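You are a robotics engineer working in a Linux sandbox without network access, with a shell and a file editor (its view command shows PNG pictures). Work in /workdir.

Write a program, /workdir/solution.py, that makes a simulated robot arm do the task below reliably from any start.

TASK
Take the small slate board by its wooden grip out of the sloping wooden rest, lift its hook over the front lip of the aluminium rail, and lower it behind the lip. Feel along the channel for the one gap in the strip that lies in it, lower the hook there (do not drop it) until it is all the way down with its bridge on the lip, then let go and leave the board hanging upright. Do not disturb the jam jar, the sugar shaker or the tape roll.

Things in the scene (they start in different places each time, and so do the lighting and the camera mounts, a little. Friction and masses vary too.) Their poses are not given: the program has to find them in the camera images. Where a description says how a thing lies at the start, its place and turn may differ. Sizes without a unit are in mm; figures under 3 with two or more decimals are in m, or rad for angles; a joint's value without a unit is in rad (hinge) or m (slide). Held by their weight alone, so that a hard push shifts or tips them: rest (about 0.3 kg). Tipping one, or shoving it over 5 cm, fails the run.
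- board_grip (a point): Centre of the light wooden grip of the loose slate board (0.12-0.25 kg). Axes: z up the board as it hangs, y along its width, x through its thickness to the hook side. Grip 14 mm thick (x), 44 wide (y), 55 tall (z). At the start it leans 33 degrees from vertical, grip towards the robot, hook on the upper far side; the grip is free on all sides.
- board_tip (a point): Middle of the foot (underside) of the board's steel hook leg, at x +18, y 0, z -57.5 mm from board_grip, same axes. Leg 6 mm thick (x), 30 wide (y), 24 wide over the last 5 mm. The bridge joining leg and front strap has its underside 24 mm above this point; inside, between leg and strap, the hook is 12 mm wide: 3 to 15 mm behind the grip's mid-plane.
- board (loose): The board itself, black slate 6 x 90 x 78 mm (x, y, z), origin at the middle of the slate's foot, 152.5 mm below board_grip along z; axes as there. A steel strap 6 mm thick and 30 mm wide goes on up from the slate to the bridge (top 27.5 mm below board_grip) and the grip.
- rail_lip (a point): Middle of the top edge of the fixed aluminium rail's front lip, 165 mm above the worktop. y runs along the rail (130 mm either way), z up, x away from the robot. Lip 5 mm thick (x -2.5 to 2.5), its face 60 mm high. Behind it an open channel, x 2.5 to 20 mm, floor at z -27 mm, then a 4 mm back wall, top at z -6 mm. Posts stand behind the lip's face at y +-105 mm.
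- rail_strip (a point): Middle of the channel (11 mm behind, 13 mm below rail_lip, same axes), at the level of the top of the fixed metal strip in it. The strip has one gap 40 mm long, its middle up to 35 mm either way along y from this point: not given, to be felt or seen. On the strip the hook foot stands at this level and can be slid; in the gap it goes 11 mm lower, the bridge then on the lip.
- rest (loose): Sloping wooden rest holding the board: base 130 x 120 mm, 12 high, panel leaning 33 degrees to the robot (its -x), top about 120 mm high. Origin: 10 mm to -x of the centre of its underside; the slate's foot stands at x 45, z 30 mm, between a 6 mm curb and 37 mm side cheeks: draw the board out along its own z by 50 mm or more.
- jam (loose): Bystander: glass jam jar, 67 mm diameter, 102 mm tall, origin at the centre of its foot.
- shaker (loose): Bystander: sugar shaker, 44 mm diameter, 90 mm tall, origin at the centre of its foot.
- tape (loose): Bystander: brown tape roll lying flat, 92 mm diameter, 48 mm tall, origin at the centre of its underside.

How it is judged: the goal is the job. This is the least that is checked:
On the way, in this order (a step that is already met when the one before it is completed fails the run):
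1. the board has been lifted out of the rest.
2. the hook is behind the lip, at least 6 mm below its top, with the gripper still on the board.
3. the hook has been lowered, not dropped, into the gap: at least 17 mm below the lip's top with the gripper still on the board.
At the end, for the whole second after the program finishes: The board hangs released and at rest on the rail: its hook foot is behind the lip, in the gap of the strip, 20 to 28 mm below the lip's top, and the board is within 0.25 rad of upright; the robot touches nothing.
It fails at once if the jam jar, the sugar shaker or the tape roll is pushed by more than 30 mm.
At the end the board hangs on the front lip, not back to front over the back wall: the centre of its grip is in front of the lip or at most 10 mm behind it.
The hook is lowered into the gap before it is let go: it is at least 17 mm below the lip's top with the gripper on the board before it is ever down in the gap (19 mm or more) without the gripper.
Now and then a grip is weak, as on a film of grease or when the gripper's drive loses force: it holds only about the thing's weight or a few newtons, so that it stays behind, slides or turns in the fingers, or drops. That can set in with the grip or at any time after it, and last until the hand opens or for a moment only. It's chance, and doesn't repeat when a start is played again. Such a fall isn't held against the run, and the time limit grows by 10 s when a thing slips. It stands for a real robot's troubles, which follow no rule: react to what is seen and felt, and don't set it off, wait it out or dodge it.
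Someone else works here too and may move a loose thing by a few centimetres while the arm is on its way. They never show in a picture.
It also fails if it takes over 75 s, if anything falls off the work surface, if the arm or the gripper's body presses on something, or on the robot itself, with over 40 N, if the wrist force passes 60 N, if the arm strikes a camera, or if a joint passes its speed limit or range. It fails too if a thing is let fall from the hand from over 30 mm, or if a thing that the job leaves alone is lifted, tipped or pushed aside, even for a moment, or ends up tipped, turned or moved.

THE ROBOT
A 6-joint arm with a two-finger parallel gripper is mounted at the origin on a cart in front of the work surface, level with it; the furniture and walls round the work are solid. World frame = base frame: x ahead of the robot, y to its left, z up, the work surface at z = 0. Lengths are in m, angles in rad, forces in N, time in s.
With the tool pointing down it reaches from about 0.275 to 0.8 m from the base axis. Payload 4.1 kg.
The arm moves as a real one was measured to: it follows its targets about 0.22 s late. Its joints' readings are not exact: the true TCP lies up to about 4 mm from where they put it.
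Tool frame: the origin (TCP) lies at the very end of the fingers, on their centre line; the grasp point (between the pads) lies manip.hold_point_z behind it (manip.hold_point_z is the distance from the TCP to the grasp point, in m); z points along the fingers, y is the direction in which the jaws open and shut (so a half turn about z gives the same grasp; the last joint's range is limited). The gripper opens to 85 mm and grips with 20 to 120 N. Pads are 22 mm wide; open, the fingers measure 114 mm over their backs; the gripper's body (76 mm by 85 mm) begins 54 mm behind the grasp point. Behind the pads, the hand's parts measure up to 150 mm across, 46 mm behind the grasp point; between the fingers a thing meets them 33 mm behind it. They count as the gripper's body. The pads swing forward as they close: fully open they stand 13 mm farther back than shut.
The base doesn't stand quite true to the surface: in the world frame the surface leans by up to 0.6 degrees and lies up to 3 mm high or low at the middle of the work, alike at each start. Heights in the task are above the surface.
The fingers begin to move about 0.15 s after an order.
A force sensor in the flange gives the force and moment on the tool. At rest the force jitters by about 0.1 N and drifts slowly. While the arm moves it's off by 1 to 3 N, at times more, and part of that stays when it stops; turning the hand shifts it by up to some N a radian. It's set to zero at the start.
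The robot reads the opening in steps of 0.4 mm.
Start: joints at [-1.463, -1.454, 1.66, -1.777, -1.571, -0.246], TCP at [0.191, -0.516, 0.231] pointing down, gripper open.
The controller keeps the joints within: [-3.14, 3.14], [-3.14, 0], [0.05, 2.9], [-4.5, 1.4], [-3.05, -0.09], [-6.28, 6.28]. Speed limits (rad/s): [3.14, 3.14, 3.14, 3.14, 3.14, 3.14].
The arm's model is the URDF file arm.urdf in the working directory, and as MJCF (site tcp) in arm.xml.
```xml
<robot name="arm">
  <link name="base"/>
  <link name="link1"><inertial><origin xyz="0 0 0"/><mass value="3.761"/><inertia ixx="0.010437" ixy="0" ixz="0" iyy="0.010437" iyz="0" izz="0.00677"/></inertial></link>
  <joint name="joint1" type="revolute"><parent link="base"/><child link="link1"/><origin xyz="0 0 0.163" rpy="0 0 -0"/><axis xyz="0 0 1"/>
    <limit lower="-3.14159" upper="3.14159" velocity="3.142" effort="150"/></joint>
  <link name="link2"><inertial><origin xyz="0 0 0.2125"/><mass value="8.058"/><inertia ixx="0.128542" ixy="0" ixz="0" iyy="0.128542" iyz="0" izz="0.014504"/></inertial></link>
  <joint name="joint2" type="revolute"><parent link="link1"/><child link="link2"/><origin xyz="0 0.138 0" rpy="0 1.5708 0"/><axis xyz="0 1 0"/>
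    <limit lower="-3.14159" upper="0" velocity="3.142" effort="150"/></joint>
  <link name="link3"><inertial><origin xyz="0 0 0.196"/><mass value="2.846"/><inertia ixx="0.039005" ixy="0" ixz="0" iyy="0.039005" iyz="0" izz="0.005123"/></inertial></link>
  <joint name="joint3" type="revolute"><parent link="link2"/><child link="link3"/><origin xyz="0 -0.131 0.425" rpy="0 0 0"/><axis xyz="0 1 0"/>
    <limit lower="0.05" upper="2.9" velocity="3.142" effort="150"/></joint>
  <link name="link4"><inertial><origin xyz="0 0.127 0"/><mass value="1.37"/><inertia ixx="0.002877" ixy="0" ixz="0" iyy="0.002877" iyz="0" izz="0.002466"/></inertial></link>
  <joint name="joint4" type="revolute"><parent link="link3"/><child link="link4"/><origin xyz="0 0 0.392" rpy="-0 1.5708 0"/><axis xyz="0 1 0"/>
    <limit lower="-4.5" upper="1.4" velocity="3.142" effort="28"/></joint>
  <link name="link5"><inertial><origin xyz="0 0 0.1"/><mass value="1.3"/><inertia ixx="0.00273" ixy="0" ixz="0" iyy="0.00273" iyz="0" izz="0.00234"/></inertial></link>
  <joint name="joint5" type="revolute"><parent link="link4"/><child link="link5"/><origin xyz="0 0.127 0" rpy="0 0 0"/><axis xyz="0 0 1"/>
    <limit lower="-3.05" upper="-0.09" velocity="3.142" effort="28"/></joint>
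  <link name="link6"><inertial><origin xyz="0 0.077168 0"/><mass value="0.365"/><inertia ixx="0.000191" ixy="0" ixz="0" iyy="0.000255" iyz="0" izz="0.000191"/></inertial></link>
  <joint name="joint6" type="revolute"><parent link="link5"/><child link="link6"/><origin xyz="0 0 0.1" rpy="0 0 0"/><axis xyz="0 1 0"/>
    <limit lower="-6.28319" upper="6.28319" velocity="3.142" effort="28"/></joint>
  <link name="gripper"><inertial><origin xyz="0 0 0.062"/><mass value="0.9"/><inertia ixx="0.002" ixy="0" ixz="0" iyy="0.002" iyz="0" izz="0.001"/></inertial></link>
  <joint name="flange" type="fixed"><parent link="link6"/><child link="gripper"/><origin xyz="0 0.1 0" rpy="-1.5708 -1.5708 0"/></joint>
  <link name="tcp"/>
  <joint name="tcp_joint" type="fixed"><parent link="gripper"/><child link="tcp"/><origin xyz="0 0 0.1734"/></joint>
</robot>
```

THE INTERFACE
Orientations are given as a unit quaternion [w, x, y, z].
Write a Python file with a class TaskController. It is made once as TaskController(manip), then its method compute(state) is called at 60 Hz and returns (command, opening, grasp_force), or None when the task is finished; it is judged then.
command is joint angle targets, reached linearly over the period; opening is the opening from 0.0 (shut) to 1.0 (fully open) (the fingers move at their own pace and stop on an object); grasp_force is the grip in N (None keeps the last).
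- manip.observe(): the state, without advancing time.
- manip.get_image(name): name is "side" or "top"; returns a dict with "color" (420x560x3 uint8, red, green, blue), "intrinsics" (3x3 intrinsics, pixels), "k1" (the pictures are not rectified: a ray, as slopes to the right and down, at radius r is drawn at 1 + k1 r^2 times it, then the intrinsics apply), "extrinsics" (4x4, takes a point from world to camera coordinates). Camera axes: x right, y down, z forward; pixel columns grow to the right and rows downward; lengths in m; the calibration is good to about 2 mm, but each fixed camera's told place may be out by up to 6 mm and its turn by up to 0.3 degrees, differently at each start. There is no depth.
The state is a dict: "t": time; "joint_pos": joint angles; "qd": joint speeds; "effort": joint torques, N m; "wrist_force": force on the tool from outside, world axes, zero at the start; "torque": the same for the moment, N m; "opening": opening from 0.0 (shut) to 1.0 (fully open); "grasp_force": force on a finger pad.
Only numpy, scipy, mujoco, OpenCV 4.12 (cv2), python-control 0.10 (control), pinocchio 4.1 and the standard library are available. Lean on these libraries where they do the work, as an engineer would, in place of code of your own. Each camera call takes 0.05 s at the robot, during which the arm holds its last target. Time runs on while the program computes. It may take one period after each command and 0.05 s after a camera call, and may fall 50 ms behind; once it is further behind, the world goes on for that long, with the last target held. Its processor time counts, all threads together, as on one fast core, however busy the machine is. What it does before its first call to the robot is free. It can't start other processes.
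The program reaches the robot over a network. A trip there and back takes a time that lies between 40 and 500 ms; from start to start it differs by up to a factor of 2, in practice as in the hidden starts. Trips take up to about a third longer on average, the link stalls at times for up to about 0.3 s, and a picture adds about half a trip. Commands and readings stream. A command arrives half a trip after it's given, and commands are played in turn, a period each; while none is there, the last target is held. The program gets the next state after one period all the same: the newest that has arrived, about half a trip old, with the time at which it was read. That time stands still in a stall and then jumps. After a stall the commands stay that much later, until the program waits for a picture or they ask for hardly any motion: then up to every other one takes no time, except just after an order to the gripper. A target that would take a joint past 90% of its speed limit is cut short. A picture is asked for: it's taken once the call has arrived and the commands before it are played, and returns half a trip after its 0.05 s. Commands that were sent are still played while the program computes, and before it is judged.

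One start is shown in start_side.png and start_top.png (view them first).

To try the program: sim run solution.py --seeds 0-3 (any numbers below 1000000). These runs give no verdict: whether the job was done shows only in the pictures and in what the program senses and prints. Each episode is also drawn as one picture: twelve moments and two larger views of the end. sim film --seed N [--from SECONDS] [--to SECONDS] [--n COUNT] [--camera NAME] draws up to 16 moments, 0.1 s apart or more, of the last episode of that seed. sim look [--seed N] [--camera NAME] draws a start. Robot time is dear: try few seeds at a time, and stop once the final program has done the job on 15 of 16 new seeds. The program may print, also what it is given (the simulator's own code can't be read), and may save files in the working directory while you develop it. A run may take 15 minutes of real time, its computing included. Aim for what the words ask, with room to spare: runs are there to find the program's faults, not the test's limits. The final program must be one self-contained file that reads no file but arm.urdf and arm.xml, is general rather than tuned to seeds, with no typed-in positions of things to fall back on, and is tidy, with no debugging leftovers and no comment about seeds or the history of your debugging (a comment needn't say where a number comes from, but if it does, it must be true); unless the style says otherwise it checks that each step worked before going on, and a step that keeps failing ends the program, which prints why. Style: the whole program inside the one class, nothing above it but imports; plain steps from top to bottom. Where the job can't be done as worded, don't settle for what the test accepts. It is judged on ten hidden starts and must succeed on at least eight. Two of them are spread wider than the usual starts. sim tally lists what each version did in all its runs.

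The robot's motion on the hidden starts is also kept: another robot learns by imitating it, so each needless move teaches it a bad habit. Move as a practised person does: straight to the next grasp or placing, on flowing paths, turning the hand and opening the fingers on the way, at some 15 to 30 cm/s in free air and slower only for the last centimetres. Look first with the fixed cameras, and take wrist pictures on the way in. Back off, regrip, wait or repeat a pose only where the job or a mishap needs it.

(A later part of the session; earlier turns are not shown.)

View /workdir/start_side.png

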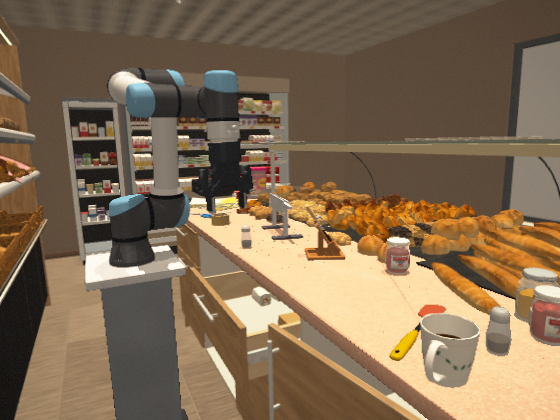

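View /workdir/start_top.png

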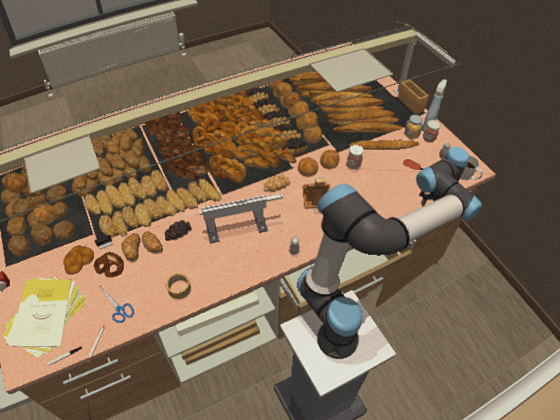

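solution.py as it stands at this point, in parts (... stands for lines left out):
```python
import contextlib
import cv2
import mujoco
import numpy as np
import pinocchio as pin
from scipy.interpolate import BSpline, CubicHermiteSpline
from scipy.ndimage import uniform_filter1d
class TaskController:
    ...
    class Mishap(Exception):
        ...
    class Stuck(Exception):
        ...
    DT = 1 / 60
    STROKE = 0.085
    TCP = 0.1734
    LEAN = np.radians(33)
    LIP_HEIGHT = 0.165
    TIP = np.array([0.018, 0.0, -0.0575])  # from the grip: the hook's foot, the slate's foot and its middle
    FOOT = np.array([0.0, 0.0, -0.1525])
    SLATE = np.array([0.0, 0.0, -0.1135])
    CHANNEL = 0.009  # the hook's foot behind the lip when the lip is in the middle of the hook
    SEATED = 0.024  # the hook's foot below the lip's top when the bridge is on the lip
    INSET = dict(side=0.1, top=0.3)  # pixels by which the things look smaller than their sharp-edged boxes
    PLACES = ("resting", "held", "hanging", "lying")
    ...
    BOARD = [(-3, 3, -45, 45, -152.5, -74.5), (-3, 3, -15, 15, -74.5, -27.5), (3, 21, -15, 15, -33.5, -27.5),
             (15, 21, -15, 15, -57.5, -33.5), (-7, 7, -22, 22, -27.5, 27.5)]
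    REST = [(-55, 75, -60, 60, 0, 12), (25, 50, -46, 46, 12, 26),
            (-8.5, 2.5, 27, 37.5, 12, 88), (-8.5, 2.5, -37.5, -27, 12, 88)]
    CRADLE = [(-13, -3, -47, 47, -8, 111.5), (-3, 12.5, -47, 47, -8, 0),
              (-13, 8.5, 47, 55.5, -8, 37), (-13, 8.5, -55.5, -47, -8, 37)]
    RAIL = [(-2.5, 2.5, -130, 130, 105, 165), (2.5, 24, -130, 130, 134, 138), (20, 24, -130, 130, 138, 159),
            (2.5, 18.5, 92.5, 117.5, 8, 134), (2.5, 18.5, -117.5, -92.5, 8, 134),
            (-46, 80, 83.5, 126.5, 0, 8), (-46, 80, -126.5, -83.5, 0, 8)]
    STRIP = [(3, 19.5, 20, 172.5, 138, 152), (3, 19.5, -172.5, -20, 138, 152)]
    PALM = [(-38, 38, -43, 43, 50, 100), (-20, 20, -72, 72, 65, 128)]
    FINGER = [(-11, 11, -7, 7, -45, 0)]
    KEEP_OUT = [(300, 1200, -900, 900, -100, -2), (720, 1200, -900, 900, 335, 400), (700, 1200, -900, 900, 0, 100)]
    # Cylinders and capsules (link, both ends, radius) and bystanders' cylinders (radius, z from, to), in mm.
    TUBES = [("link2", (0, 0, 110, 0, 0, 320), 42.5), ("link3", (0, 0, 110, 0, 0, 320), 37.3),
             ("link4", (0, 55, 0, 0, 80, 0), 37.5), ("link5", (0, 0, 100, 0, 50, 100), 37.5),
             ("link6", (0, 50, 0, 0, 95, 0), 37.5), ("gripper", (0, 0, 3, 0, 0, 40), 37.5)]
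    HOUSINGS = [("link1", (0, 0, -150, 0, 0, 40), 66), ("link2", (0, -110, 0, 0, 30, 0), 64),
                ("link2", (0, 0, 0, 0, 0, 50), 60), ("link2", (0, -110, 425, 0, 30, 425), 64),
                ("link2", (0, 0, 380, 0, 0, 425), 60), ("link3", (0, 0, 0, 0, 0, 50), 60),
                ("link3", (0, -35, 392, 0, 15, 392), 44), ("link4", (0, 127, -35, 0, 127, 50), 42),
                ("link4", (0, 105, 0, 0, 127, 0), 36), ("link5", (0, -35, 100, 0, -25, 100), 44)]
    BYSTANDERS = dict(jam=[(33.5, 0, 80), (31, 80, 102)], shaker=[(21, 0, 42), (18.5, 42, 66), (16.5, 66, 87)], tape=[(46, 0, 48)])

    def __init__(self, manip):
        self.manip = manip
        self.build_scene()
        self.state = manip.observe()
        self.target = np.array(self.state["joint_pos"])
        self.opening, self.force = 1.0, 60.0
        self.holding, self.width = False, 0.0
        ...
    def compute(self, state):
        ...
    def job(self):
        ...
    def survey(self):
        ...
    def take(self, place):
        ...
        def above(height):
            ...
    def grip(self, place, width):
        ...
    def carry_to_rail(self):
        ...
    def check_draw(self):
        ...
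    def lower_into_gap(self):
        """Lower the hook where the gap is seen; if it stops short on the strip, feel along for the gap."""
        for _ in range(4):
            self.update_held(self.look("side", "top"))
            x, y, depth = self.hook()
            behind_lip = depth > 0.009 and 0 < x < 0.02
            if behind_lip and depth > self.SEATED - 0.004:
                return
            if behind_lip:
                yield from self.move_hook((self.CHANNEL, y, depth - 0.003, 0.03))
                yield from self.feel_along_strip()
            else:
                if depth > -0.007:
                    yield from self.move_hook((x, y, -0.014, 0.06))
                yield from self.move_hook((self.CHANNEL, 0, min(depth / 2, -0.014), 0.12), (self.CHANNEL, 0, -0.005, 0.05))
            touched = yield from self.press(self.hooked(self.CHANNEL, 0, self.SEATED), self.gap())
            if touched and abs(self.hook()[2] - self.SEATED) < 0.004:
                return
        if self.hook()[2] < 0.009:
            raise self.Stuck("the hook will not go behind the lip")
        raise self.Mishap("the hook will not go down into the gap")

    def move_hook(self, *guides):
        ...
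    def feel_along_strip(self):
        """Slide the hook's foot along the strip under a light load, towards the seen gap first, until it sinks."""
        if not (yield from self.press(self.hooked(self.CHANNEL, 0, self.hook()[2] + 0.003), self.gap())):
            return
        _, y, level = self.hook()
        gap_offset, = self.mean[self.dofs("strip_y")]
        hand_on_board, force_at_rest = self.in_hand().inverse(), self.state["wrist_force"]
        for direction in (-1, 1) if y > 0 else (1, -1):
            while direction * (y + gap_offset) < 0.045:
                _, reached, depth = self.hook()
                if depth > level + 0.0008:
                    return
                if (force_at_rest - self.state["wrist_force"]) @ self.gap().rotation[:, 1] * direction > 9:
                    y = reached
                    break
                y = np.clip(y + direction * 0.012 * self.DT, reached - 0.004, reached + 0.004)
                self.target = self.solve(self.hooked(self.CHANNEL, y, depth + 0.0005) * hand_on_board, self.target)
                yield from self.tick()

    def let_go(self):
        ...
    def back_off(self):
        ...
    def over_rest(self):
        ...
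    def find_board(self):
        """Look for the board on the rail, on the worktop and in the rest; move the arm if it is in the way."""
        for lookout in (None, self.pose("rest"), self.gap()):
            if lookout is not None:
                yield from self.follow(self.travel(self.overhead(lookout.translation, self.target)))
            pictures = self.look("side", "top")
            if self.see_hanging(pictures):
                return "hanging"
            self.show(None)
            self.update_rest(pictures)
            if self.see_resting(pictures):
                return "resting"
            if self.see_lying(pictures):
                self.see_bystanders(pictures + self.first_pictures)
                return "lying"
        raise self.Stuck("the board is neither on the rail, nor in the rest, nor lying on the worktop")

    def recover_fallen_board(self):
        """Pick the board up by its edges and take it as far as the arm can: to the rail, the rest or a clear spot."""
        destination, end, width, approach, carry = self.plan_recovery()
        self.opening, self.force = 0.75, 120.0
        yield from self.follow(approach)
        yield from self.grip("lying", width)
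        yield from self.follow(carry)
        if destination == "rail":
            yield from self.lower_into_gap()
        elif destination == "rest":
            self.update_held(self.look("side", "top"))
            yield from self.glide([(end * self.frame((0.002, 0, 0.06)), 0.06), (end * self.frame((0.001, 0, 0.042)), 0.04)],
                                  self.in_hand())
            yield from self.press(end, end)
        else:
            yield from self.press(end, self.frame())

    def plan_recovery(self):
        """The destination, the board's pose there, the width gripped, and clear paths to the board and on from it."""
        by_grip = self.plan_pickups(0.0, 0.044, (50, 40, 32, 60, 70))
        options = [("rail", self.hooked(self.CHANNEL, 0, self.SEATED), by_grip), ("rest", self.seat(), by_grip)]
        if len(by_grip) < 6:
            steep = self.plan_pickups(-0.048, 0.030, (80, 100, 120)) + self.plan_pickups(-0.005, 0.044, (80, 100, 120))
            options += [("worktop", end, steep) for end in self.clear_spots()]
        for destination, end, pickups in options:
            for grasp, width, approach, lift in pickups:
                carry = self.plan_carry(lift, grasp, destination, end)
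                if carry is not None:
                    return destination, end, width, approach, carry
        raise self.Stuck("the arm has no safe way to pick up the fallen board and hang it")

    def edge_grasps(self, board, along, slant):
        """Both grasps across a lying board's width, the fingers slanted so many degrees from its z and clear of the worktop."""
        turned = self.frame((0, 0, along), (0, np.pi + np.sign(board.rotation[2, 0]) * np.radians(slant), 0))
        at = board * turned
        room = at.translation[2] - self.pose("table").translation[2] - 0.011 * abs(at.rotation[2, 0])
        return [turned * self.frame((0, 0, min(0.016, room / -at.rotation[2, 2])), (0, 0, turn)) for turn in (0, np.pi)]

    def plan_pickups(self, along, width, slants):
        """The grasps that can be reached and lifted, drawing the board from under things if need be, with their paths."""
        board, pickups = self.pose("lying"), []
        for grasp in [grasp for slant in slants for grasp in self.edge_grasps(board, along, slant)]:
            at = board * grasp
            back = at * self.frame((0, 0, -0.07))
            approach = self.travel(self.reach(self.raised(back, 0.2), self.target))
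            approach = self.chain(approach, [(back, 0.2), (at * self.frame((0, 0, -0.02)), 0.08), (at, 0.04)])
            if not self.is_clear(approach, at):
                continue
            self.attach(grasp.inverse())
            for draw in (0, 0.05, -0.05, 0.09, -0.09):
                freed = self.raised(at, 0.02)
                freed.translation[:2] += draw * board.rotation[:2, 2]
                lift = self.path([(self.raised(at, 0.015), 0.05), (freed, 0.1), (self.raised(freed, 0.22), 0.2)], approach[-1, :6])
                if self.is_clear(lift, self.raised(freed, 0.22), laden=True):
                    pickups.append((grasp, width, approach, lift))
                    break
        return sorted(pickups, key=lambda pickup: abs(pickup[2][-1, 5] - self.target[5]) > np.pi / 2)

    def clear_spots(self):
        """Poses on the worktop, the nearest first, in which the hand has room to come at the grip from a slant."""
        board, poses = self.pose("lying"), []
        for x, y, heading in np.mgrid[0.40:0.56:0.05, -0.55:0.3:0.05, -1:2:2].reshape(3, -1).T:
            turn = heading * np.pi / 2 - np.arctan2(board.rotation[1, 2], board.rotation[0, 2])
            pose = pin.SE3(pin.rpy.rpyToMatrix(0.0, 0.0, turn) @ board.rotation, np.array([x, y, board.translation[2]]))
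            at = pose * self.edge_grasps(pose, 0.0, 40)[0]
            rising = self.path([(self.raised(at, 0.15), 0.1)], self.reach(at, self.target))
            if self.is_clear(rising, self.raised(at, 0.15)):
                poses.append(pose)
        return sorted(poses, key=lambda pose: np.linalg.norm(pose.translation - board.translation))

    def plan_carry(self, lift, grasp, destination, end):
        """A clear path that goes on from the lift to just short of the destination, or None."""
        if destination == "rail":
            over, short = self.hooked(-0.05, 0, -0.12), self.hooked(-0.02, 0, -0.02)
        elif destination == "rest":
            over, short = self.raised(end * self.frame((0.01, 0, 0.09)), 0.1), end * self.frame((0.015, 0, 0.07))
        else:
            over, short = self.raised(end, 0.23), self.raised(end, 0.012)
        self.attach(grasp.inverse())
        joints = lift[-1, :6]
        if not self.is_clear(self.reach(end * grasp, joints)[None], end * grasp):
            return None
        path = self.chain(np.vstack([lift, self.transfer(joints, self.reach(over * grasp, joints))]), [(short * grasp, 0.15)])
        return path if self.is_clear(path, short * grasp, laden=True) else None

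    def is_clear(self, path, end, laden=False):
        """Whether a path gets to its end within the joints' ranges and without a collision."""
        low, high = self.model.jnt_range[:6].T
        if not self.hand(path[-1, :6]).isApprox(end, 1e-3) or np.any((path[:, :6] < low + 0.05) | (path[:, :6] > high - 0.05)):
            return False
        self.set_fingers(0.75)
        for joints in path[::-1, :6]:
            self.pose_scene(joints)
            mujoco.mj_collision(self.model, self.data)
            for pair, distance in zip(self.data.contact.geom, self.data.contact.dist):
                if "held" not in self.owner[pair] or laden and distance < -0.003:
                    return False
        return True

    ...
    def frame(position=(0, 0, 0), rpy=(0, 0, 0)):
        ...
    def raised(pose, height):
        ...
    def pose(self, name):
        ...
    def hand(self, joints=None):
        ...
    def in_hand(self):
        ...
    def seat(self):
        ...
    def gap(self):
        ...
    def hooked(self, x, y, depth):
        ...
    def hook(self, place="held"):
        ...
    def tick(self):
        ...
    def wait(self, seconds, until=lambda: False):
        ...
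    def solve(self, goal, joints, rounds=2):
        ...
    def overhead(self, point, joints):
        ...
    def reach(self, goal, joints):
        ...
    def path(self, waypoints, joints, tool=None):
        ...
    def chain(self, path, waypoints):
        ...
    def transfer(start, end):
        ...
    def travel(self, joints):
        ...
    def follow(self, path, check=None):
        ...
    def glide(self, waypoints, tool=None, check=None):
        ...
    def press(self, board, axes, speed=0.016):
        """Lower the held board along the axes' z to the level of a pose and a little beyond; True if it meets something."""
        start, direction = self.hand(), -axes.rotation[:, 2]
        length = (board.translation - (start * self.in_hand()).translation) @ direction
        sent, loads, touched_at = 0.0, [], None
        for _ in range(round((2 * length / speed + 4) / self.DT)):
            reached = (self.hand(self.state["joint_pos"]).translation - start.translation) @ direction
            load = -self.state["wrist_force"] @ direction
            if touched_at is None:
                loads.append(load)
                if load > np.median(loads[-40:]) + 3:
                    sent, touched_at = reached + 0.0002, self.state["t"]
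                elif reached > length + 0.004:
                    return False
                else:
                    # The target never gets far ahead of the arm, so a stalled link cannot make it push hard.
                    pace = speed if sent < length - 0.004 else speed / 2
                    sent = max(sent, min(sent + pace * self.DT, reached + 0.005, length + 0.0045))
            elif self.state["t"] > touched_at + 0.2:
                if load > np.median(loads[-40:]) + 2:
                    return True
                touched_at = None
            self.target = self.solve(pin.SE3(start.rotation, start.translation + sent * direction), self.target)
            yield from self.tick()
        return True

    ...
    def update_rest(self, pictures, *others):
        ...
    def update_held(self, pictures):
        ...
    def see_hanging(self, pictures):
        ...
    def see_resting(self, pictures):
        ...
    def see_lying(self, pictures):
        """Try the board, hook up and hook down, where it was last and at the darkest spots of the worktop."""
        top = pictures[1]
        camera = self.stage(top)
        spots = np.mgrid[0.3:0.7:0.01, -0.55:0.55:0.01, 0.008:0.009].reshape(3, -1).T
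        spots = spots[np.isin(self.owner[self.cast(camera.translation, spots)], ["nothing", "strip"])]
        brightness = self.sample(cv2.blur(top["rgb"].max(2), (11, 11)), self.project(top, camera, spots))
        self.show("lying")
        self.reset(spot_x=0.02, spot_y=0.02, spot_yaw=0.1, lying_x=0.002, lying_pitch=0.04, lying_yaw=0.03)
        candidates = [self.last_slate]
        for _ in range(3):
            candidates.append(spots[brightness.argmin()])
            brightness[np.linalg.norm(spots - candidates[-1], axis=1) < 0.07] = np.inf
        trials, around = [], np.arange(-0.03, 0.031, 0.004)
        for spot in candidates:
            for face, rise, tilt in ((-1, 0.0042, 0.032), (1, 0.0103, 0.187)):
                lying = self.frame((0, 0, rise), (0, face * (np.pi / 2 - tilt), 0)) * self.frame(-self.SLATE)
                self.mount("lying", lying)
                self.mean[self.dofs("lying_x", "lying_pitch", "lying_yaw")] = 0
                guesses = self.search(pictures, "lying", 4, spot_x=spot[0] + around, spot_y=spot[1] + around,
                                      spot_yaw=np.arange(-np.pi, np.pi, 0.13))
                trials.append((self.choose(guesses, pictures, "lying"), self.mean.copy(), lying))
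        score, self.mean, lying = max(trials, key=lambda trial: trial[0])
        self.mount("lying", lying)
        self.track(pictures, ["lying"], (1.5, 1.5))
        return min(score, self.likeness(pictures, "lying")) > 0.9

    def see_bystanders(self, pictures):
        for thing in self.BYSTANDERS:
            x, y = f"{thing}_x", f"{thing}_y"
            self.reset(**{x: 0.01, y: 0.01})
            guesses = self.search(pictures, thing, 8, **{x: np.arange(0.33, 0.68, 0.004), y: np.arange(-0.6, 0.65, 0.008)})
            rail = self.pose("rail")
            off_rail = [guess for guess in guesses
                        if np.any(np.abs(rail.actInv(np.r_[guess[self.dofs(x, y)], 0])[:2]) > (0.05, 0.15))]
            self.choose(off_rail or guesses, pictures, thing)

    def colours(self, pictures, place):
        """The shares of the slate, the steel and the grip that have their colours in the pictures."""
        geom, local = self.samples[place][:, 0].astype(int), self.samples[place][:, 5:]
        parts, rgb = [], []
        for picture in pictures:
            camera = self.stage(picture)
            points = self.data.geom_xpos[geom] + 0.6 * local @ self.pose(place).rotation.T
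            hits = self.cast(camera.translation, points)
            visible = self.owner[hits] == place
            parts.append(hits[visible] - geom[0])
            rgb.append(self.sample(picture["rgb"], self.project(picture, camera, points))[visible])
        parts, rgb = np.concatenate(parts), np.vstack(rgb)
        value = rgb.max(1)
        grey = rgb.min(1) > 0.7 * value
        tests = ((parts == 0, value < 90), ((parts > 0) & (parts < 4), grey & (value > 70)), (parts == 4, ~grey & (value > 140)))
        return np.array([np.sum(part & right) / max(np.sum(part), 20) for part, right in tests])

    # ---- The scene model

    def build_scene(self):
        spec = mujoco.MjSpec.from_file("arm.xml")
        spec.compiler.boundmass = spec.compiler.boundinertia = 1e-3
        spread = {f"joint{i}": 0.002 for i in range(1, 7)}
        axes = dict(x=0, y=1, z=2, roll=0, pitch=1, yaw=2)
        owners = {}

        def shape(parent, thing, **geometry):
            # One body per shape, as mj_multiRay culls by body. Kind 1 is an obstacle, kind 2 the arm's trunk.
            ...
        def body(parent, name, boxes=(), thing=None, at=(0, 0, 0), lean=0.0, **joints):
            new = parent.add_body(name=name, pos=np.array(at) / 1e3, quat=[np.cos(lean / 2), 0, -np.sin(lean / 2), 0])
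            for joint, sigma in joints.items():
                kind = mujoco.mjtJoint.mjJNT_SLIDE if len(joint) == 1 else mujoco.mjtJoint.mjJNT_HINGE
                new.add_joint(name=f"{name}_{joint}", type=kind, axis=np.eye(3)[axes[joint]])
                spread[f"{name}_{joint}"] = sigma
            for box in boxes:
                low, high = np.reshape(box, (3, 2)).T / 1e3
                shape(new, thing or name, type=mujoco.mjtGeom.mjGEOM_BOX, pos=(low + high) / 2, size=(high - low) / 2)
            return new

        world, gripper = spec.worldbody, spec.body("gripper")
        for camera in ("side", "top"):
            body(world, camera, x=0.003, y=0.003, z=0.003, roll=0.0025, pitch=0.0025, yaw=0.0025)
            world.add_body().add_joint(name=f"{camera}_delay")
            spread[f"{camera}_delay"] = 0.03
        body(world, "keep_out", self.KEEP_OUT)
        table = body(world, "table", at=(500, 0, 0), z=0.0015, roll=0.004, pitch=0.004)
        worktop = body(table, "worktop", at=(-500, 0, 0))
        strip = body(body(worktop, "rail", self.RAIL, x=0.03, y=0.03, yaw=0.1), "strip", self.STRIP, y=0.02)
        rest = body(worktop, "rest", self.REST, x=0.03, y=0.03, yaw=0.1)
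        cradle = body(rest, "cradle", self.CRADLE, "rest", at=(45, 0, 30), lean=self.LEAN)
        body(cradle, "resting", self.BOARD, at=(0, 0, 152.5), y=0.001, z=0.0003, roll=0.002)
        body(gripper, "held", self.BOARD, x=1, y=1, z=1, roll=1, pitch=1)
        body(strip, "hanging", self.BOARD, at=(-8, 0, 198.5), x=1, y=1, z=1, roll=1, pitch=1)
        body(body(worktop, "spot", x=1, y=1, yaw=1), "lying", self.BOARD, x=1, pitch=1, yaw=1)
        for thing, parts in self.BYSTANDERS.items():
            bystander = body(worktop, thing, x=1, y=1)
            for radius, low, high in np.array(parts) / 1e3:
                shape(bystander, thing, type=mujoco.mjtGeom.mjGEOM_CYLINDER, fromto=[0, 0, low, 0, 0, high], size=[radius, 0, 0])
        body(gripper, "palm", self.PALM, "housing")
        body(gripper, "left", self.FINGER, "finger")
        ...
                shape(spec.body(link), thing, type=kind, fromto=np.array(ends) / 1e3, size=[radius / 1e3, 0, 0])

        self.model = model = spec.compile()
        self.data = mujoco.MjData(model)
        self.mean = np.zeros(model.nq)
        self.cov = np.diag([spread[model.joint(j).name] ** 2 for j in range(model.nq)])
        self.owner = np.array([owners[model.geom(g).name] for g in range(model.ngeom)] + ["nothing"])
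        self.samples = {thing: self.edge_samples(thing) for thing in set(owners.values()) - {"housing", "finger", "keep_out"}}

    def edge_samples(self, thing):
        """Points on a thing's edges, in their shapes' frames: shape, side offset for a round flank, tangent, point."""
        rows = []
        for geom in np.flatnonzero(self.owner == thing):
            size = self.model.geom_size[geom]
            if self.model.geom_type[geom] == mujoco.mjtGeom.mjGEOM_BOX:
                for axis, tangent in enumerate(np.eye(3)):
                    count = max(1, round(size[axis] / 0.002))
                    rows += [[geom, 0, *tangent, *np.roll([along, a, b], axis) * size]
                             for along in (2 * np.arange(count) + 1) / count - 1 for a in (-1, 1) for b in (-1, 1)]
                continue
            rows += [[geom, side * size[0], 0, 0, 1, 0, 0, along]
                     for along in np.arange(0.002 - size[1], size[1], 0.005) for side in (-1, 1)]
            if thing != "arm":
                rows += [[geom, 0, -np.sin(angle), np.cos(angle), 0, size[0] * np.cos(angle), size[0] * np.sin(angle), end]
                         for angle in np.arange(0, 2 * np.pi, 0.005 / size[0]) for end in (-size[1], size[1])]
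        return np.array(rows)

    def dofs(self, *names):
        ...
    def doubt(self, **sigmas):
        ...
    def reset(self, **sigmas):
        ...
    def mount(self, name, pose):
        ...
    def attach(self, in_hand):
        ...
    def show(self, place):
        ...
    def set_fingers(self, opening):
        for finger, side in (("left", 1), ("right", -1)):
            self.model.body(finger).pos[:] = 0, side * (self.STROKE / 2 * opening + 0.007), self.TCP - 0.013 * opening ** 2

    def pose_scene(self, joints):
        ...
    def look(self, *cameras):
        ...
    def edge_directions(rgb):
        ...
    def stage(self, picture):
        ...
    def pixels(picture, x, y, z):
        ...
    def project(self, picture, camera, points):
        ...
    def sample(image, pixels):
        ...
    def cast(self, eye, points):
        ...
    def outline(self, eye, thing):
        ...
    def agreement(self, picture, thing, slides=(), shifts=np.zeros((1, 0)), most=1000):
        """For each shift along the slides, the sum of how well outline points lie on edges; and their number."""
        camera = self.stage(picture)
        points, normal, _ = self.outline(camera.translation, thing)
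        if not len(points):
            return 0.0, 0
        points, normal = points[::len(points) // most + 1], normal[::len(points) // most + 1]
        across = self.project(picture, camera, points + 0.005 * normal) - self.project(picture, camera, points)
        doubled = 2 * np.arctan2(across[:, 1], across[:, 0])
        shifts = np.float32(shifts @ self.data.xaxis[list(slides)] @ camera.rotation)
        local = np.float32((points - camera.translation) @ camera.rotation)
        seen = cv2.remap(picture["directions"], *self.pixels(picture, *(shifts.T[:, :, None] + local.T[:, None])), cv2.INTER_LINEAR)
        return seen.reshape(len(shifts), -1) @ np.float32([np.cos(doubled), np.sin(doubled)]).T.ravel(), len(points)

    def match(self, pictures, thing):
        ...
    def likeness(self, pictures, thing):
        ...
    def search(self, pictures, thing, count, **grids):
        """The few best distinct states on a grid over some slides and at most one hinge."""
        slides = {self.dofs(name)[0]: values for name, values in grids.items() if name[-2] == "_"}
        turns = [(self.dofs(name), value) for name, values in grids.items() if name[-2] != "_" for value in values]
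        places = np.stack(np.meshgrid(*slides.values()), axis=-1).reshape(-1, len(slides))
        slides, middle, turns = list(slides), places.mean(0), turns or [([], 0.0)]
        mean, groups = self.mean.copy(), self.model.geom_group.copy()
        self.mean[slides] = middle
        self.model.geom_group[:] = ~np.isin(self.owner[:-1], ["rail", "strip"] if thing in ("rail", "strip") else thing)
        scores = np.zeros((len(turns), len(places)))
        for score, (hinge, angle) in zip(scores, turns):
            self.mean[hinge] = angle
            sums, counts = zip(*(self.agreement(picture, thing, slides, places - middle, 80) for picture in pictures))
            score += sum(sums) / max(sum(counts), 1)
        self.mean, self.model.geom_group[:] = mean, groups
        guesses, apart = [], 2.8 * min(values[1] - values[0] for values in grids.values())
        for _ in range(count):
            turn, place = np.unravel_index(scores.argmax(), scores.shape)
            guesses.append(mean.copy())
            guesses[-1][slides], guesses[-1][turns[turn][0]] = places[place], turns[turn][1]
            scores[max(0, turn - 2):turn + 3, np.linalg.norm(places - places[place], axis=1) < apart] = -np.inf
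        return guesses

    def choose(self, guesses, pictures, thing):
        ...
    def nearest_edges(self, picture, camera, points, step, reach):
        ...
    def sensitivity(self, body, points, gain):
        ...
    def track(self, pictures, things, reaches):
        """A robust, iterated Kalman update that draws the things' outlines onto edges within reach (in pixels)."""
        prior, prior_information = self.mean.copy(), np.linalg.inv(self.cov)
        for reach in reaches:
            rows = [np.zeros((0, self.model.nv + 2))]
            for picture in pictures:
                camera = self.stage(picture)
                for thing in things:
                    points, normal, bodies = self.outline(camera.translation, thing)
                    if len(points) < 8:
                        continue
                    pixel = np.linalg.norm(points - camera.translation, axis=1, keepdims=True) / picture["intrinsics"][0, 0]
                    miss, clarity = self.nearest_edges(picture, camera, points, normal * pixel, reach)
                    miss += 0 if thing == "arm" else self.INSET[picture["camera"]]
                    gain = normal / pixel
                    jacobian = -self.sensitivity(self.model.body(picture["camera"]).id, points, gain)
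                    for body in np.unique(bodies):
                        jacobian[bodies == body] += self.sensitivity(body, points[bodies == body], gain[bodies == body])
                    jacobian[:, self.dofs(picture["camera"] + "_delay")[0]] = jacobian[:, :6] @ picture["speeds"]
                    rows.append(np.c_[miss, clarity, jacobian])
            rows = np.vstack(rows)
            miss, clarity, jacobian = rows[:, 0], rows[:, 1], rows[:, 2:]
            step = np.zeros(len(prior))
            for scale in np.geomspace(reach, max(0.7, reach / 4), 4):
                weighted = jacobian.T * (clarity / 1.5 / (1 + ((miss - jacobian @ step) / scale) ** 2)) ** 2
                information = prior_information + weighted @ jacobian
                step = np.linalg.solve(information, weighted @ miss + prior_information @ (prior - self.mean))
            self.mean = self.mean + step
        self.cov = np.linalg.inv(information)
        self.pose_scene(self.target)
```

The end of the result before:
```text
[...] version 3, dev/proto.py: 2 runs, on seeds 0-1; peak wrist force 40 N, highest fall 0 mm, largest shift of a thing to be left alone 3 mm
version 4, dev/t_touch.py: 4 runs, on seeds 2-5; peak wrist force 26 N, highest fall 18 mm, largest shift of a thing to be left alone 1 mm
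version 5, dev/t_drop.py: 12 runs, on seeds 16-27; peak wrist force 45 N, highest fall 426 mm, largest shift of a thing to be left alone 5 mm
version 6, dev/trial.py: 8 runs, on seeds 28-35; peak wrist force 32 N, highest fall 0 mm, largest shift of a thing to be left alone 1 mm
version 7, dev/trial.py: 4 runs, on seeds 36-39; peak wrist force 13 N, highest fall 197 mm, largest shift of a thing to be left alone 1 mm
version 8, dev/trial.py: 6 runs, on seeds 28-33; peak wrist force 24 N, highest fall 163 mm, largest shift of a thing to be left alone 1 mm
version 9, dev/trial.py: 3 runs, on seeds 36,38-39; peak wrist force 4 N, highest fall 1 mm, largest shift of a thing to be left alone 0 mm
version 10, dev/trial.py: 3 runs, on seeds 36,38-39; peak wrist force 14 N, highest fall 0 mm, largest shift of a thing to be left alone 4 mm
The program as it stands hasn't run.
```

```bash
cd /workdir && cp solution.py dev/solution_before_tidy.py && python - <<'EOF'
s = open('solution.py').read()
def rep(a, b):
    global s
    assert s.count(a) == 1, (s.count(a), a)
    s = s.replace(a, b)

rep('''    KEEP_OUT = [(300''', '''    # The furniture that recovery paths keep out of: the worktop, the shelf above it and the trays at its back.
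    KEEP_OUT = [(300''')
rep('''    BYSTANDERS = dict(jam=[(33.5, 0, 80), (31, 80, 102)], shaker=[(21, 0, 42), (18.5, 42, 66), (16.5, 66, 87)], tape=[(46, 0, 48)])
''', '''    BYSTANDERS = dict(jam=[(33.5, 0, 80), (31, 80, 102)], shaker=[(21, 0, 42), (18.5, 42, 66), (16.5, 66, 87)],
                      tape=[(46, 0, 48)])
''')
rep('''                yield from self.move_hook((self.CHANNEL, 0, min(depth / 2, -0.014), 0.12), (self.CHANNEL, 0, -0.005, 0.05))
''', '''                yield from self.move_hook((self.CHANNEL, 0, min(depth / 2, -0.014), 0.12),
                                          (self.CHANNEL, 0, -0.005, 0.05))
''')
rep('''            while direction * (y + gap_offset) < 0.045:
                _, reached, depth = self.hook()
                if depth > level + 0.0008:
                    return
                if (force_at_rest - self.state["wrist_force"]) @ self.gap().rotation[:, 1] * direction > 9:
''', '''            for _ in range(round(9 / self.DT)):
                _, reached, depth = self.hook()
                if depth > level + 0.0008:
                    return
                drag = (force_at_rest - self.state["wrist_force"]) @ self.gap().rotation[:, 1] * direction
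                if drag > 9 or direction * (y + gap_offset) > 0.045:
''')
rep('''"""Look for the board on the rail, on the worktop and in the rest; move the arm if it is in the way."""''',
    '''"""Look for the board on the rail, in the rest and on the worktop; move the arm if it is in the way."""''')
rep('''            yield from self.glide([(end * self.frame((0.002, 0, 0.06)), 0.06), (end * self.frame((0.001, 0, 0.042)), 0.04)],
                                  self.in_hand())
''', '''            yield from self.glide([(end * self.frame((0.002, 0, 0.06)), 0.06),
                                   (end * self.frame((0.001, 0, 0.042)), 0.04)], self.in_hand())
''')
rep('''        if len(by_grip) < 6:
            steep = self.plan_pickups(-0.048, 0.030, (80, 100, 120)) + self.plan_pickups(-0.005, 0.044, (80, 100, 120))
''', '''        if len(by_grip) < 6:  # the grip is hemmed in, so the board may have to be taken from above and moved first
            steep = self.plan_pickups(-0.048, 0.030, (80, 100, 120)) + self.plan_pickups(-0.005, 0.044, (80, 100, 120))
''')
rep('''"""Both grasps across a lying board's width, the fingers slanted so many degrees from its z and clear of the worktop."""''',
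    '''"""Both grasps across a lying board's width, slanted so many degrees from its z and clear of the worktop."""''')
rep('''        return [turned * self.frame((0, 0, min(0.016, room / -at.rotation[2, 2])), (0, 0, turn)) for turn in (0, np.pi)]
''', '''        depth = min(0.016, room / -at.rotation[2, 2])
        return [turned * self.frame((0, 0, depth), (0, 0, turn)) for turn in (0, np.pi)]
''')
rep('''"""The grasps that can be reached and lifted, drawing the board from under things if need be, with their paths."""''',
    '''"""The grasps that can be reached and lifted, from under other things if need be, with their paths."""''')
rep('''                lift = self.path([(self.raised(at, 0.015), 0.05), (freed, 0.1), (self.raised(freed, 0.22), 0.2)], approach[-1, :6])
                if self.is_clear(lift, self.raised(freed, 0.22), laden=True):
''', '''                lifted = self.raised(freed, 0.22)
                lift = self.path([(self.raised(at, 0.015), 0.05), (freed, 0.1), (lifted, 0.2)], approach[-1, :6])
                if self.is_clear(lift, lifted, laden=True):
''')
rep('''            pose = pin.SE3(pin.rpy.rpyToMatrix(0.0, 0.0, turn) @ board.rotation, np.array([x, y, board.translation[2]]))
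''', '''            pose = self.frame((x, y, board.translation[2]), (0, 0, turn)) * pin.SE3(board.rotation, np.zeros(3))
''')
rep('''        path = self.chain(np.vstack([lift, self.transfer(joints, self.reach(over * grasp, joints))]), [(short * grasp, 0.15)])
''', '''        across = self.transfer(joints, self.reach(over * grasp, joints))
        path = self.chain(np.vstack([lift, across]), [(short * grasp, 0.15)])
''')
rep('''        if not self.hand(path[-1, :6]).isApprox(end, 1e-3) or np.any((path[:, :6] < low + 0.05) | (path[:, :6] > high - 0.05)):
''', '''        in_range = np.all((path[:, :6] >= low + 0.05) & (path[:, :6] <= high - 0.05))
        if not (in_range and self.hand(path[-1, :6]).isApprox(end, 1e-3)):
''')
rep('''"""Lower the held board along the axes' z to the level of a pose and a little beyond; True if it meets something."""''',
    '''"""Lower the held board along the axes' z to a little beyond a pose's level; True if it meets something."""''')
rep('''        trials, around = [], np.arange(-0.03, 0.031, 0.004)
        for spot in candidates:
            for face, rise, tilt in ((-1, 0.0042, 0.032), (1, 0.0103, 0.187)):
''', '''        trials, around = [], np.arange(-0.03, 0.031, 0.004)
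        for spot in candidates:
            # The grip, or the hook, props one end up: the slate's middle is at this height and it slopes so much.
            for face, rise, tilt in ((-1, 0.0042, 0.032), (1, 0.0103, 0.187)):
''')
rep('''            guesses = self.search(pictures, thing, 8, **{x: np.arange(0.33, 0.68, 0.004), y: np.arange(-0.6, 0.65, 0.008)})
''', '''            grids = {x: np.arange(0.33, 0.68, 0.004), y: np.arange(-0.6, 0.65, 0.008)}
            guesses = self.search(pictures, thing, 8, **grids)
''')
rep('''        tests = ((parts == 0, value < 90), ((parts > 0) & (parts < 4), grey & (value > 70)), (parts == 4, ~grey & (value > 140)))
''', '''        tests = ((parts == 0, value < 90), ((parts > 0) & (parts < 4), grey & (value > 70)),
                 (parts == 4, ~grey & (value > 140)))
''')
rep('''    def build_scene(self):
''', '''    def build_scene(self):
        """Add the cameras and the things to the arm. Each unknown is a joint, given with its standard deviation."""
''')
rep('''        body(gripper, "held", self.BOARD, x=1''', '''        # A deviation of 1 stands for one that is set when the thing is first looked for.
        body(gripper, "held", self.BOARD, x=1''')
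rep('''                shape(bystander, thing, type=mujoco.mjtGeom.mjGEOM_CYLINDER, fromto=[0, 0, low, 0, 0, high], size=[radius, 0, 0])
''', '''                shape(bystander, thing, type=mujoco.mjtGeom.mjGEOM_CYLINDER, fromto=[0, 0, low, 0, 0, high],
                      size=[radius, 0, 0])
''')
rep('''        self.samples = {thing: self.edge_samples(thing) for thing in set(owners.values()) - {"housing", "finger", "keep_out"}}
''', '''        tracked = set(owners.values()) - {"housing", "finger", "keep_out"}
        self.samples = {thing: self.edge_samples(thing) for thing in tracked}
''')
rep('''                rows += [[geom, 0, -np.sin(angle), np.cos(angle), 0, size[0] * np.cos(angle), size[0] * np.sin(angle), end]
                         for angle in np.arange(0, 2 * np.pi, 0.005 / size[0]) for end in (-size[1], size[1])]
''', '''                angles = np.arange(0, 2 * np.pi, 0.005 / size[0])
                rows += [[geom, 0, -sin, cos, 0, size[0] * cos, size[0] * sin, end]
                         for cos, sin in zip(np.cos(angles), np.sin(angles)) for end in (-size[1], size[1])]
''')
rep('''        for finger, side in (("left", 1), ("right", -1)):
            self.model.body(finger).pos[:] = 0, side * (self.STROKE / 2 * opening + 0.007), self.TCP - 0.013 * opening ** 2
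''', '''        y, z = self.STROKE / 2 * opening + 0.007, self.TCP - 0.013 * opening ** 2
        self.model.body("left").pos[:] = 0, y, z
        self.model.body("right").pos[:] = 0, -y, z
''')
rep('''        seen = cv2.remap(picture["directions"], *self.pixels(picture, *(shifts.T[:, :, None] + local.T[:, None])), cv2.INTER_LINEAR)
''', '''        columns, rows = self.pixels(picture, *(shifts.T[:, :, None] + local.T[:, None]))
        seen = cv2.remap(picture["directions"], columns, rows, cv2.INTER_LINEAR)
''')
rep('''"""The few best distinct states on a grid over some slides and at most one hinge."""''',
    '''"""The few best distinct states on a grid over some slides (named _x, _y, _z) and at most one hinge."""''')
rep('''                    pixel = np.linalg.norm(points - camera.translation, axis=1, keepdims=True) / picture["intrinsics"][0, 0]
''', '''                    distance = np.linalg.norm(points - camera.translation, axis=1, keepdims=True)
                    pixel = distance / picture["intrinsics"][0, 0]
''')
open('solution.py','w').write(s)
EOF
awk 'length>120{print FILENAME": "FNR": "length": "$0}' solution.py; sed -n 198,222p solution.py; python -m pyflakes solution.py 2>/dev/null; cat dev/hook.py
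```

```text

    def move_hook(self, *guides):
        yield from self.glide([(self.hooked(x, y, depth), speed) for x, y, depth, speed in guides], self.in_hand())

    def feel_along_strip(self):
        """Slide the hook's foot along the strip under a light load, towards the seen gap first, until it sinks."""
        if not (yield from self.press(self.hooked(self.CHANNEL, 0, self.hook()[2] + 0.003), self.gap())):
            return
        _, y, level = self.hook()
        gap_offset, = self.mean[self.dofs("strip_y")]
        hand_on_board, force_at_rest = self.in_hand().inverse(), self.state["wrist_force"]
        for direction in (-1, 1) if y > 0 else (1, -1):
            for _ in range(round(9 / self.DT)):
                _, reached, depth = self.hook()
                if depth > level + 0.0008:
                    return
                drag = (force_at_rest - self.state["wrist_force"]) @ self.gap().rotation[:, 1] * direction
                if drag > 9 or direction * (y + gap_offset) > 0.045:
                    y = reached
                    break
                y = np.clip(y + direction * 0.012 * self.DT, reached - 0.004, reached + 0.004)
                self.target = self.solve(self.hooked(self.CHANNEL, y, depth + 0.0005) * hand_on_board, self.target)
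                yield from self.tick()

    def let_go(self):

import pickle,time,sys
np.set_printoptions(precision=1,suppress=True,linewidth=200)
Base=TaskController
class Logged(Base):
    def __init__(s,manip):
        s.log=[];s.pics=[];s.tag='';super().__init__(manip)
    def stack(s):
        g=s.steps;n=[]
        while g is not None and hasattr(g,'gi_code'): n.append(g.gi_code.co_name);g=g.gi_yieldfrom
        return '/'.join(x[:8] for x in n if x not in('job','tick','follow'))
    def g(s,*n): return s.mean[s.dofs(*n)]*1e3
    def say(s,*a): print('%5.1f'%s.state['t'],*a)
    def compute(s,state):
        r=super().compute(state)
        if r is None:
            w=[l['t'] for l in s.log if l['hold'] and l['grasp_force']<30]
            if w: print('WEAK %.1f-%.1f'%(w[0],w[-1]),len(w))
            n='dev/data/run_%d.pkl'%(time.time_ns()//1000%10**11);print(n);pickle.dump((s.log,s.pics),open(n,'wb'));return None
        s.tag=s.stack();tcp=s.hand(state['joint_pos']).translation.copy()
        s.log.append(dict(state,cmd=s.target.copy(),p=s.hand().translation.copy(),tcp=tcp,tag=s.tag,oc=s.opening,hold=s.holding))
        return r
    def look(s,*c):
        P=super().look(*c)
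        for p in P:
            p['rec']={k:v for k,v in p.items() if k not in('rgb','directions')};p['rec'].update(t=s.state['t'],tag=s.tag,target=s.target.copy(),cov0=s.cov.copy(),mean0=s.mean.copy(),pos0=s.model.body_pos.copy(),quat0=s.model.body_quat.copy(),width=s.width);s.pics.append(p['rec'])
        return P
    def survey(s):
        super().survey();s.say('rest',s.g('rest_x','rest_y','rest_yaw'),'rail',s.g('rail_x','rail_y','rail_yaw','strip_y'))
    def update_rest(s,P,*o):
        a=s.g('rest_x','rest_y','rest_yaw');super().update_rest(P,*o);s.say('rest moved',s.g('rest_x','rest_y','rest_yaw')-a,'m %.2f'%s.match(P,'rest'));s.hand()
    def update_held(s,P):
        super().update_held(P);s.say('held',s.g('held_x','held_y','held_z','held_roll','held_pitch'),'m %.2f'%s.match(P,'held'),'hook',s.hook()*1e3)
    def press(s,*a,**k):
        r=yield from super().press(*a,**k);s.say('press',r,s.hook()*1e3);return r
    def feel_along_strip(s):
        yield from super().feel_along_strip();s.say('felt',s.hook()*1e3)
    def see_hanging(s,P):
        r=super().see_hanging(P);s.say('hanging',r,'m %.2f'%s.match(P,'hanging'),s.colours(P,'hanging')*100,s.hook('hanging')*1e3,s.g('hanging_roll','hanging_pitch'));return r
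    def find_board(s):
        r=yield from super().find_board()
        if r!='hanging': s.say('found',r,s.pose(r).translation*1e3,s.pose(r).rotation[2,0].round(2),s.pose(r).rotation[:,2])
        return r
TaskController=Logged
```

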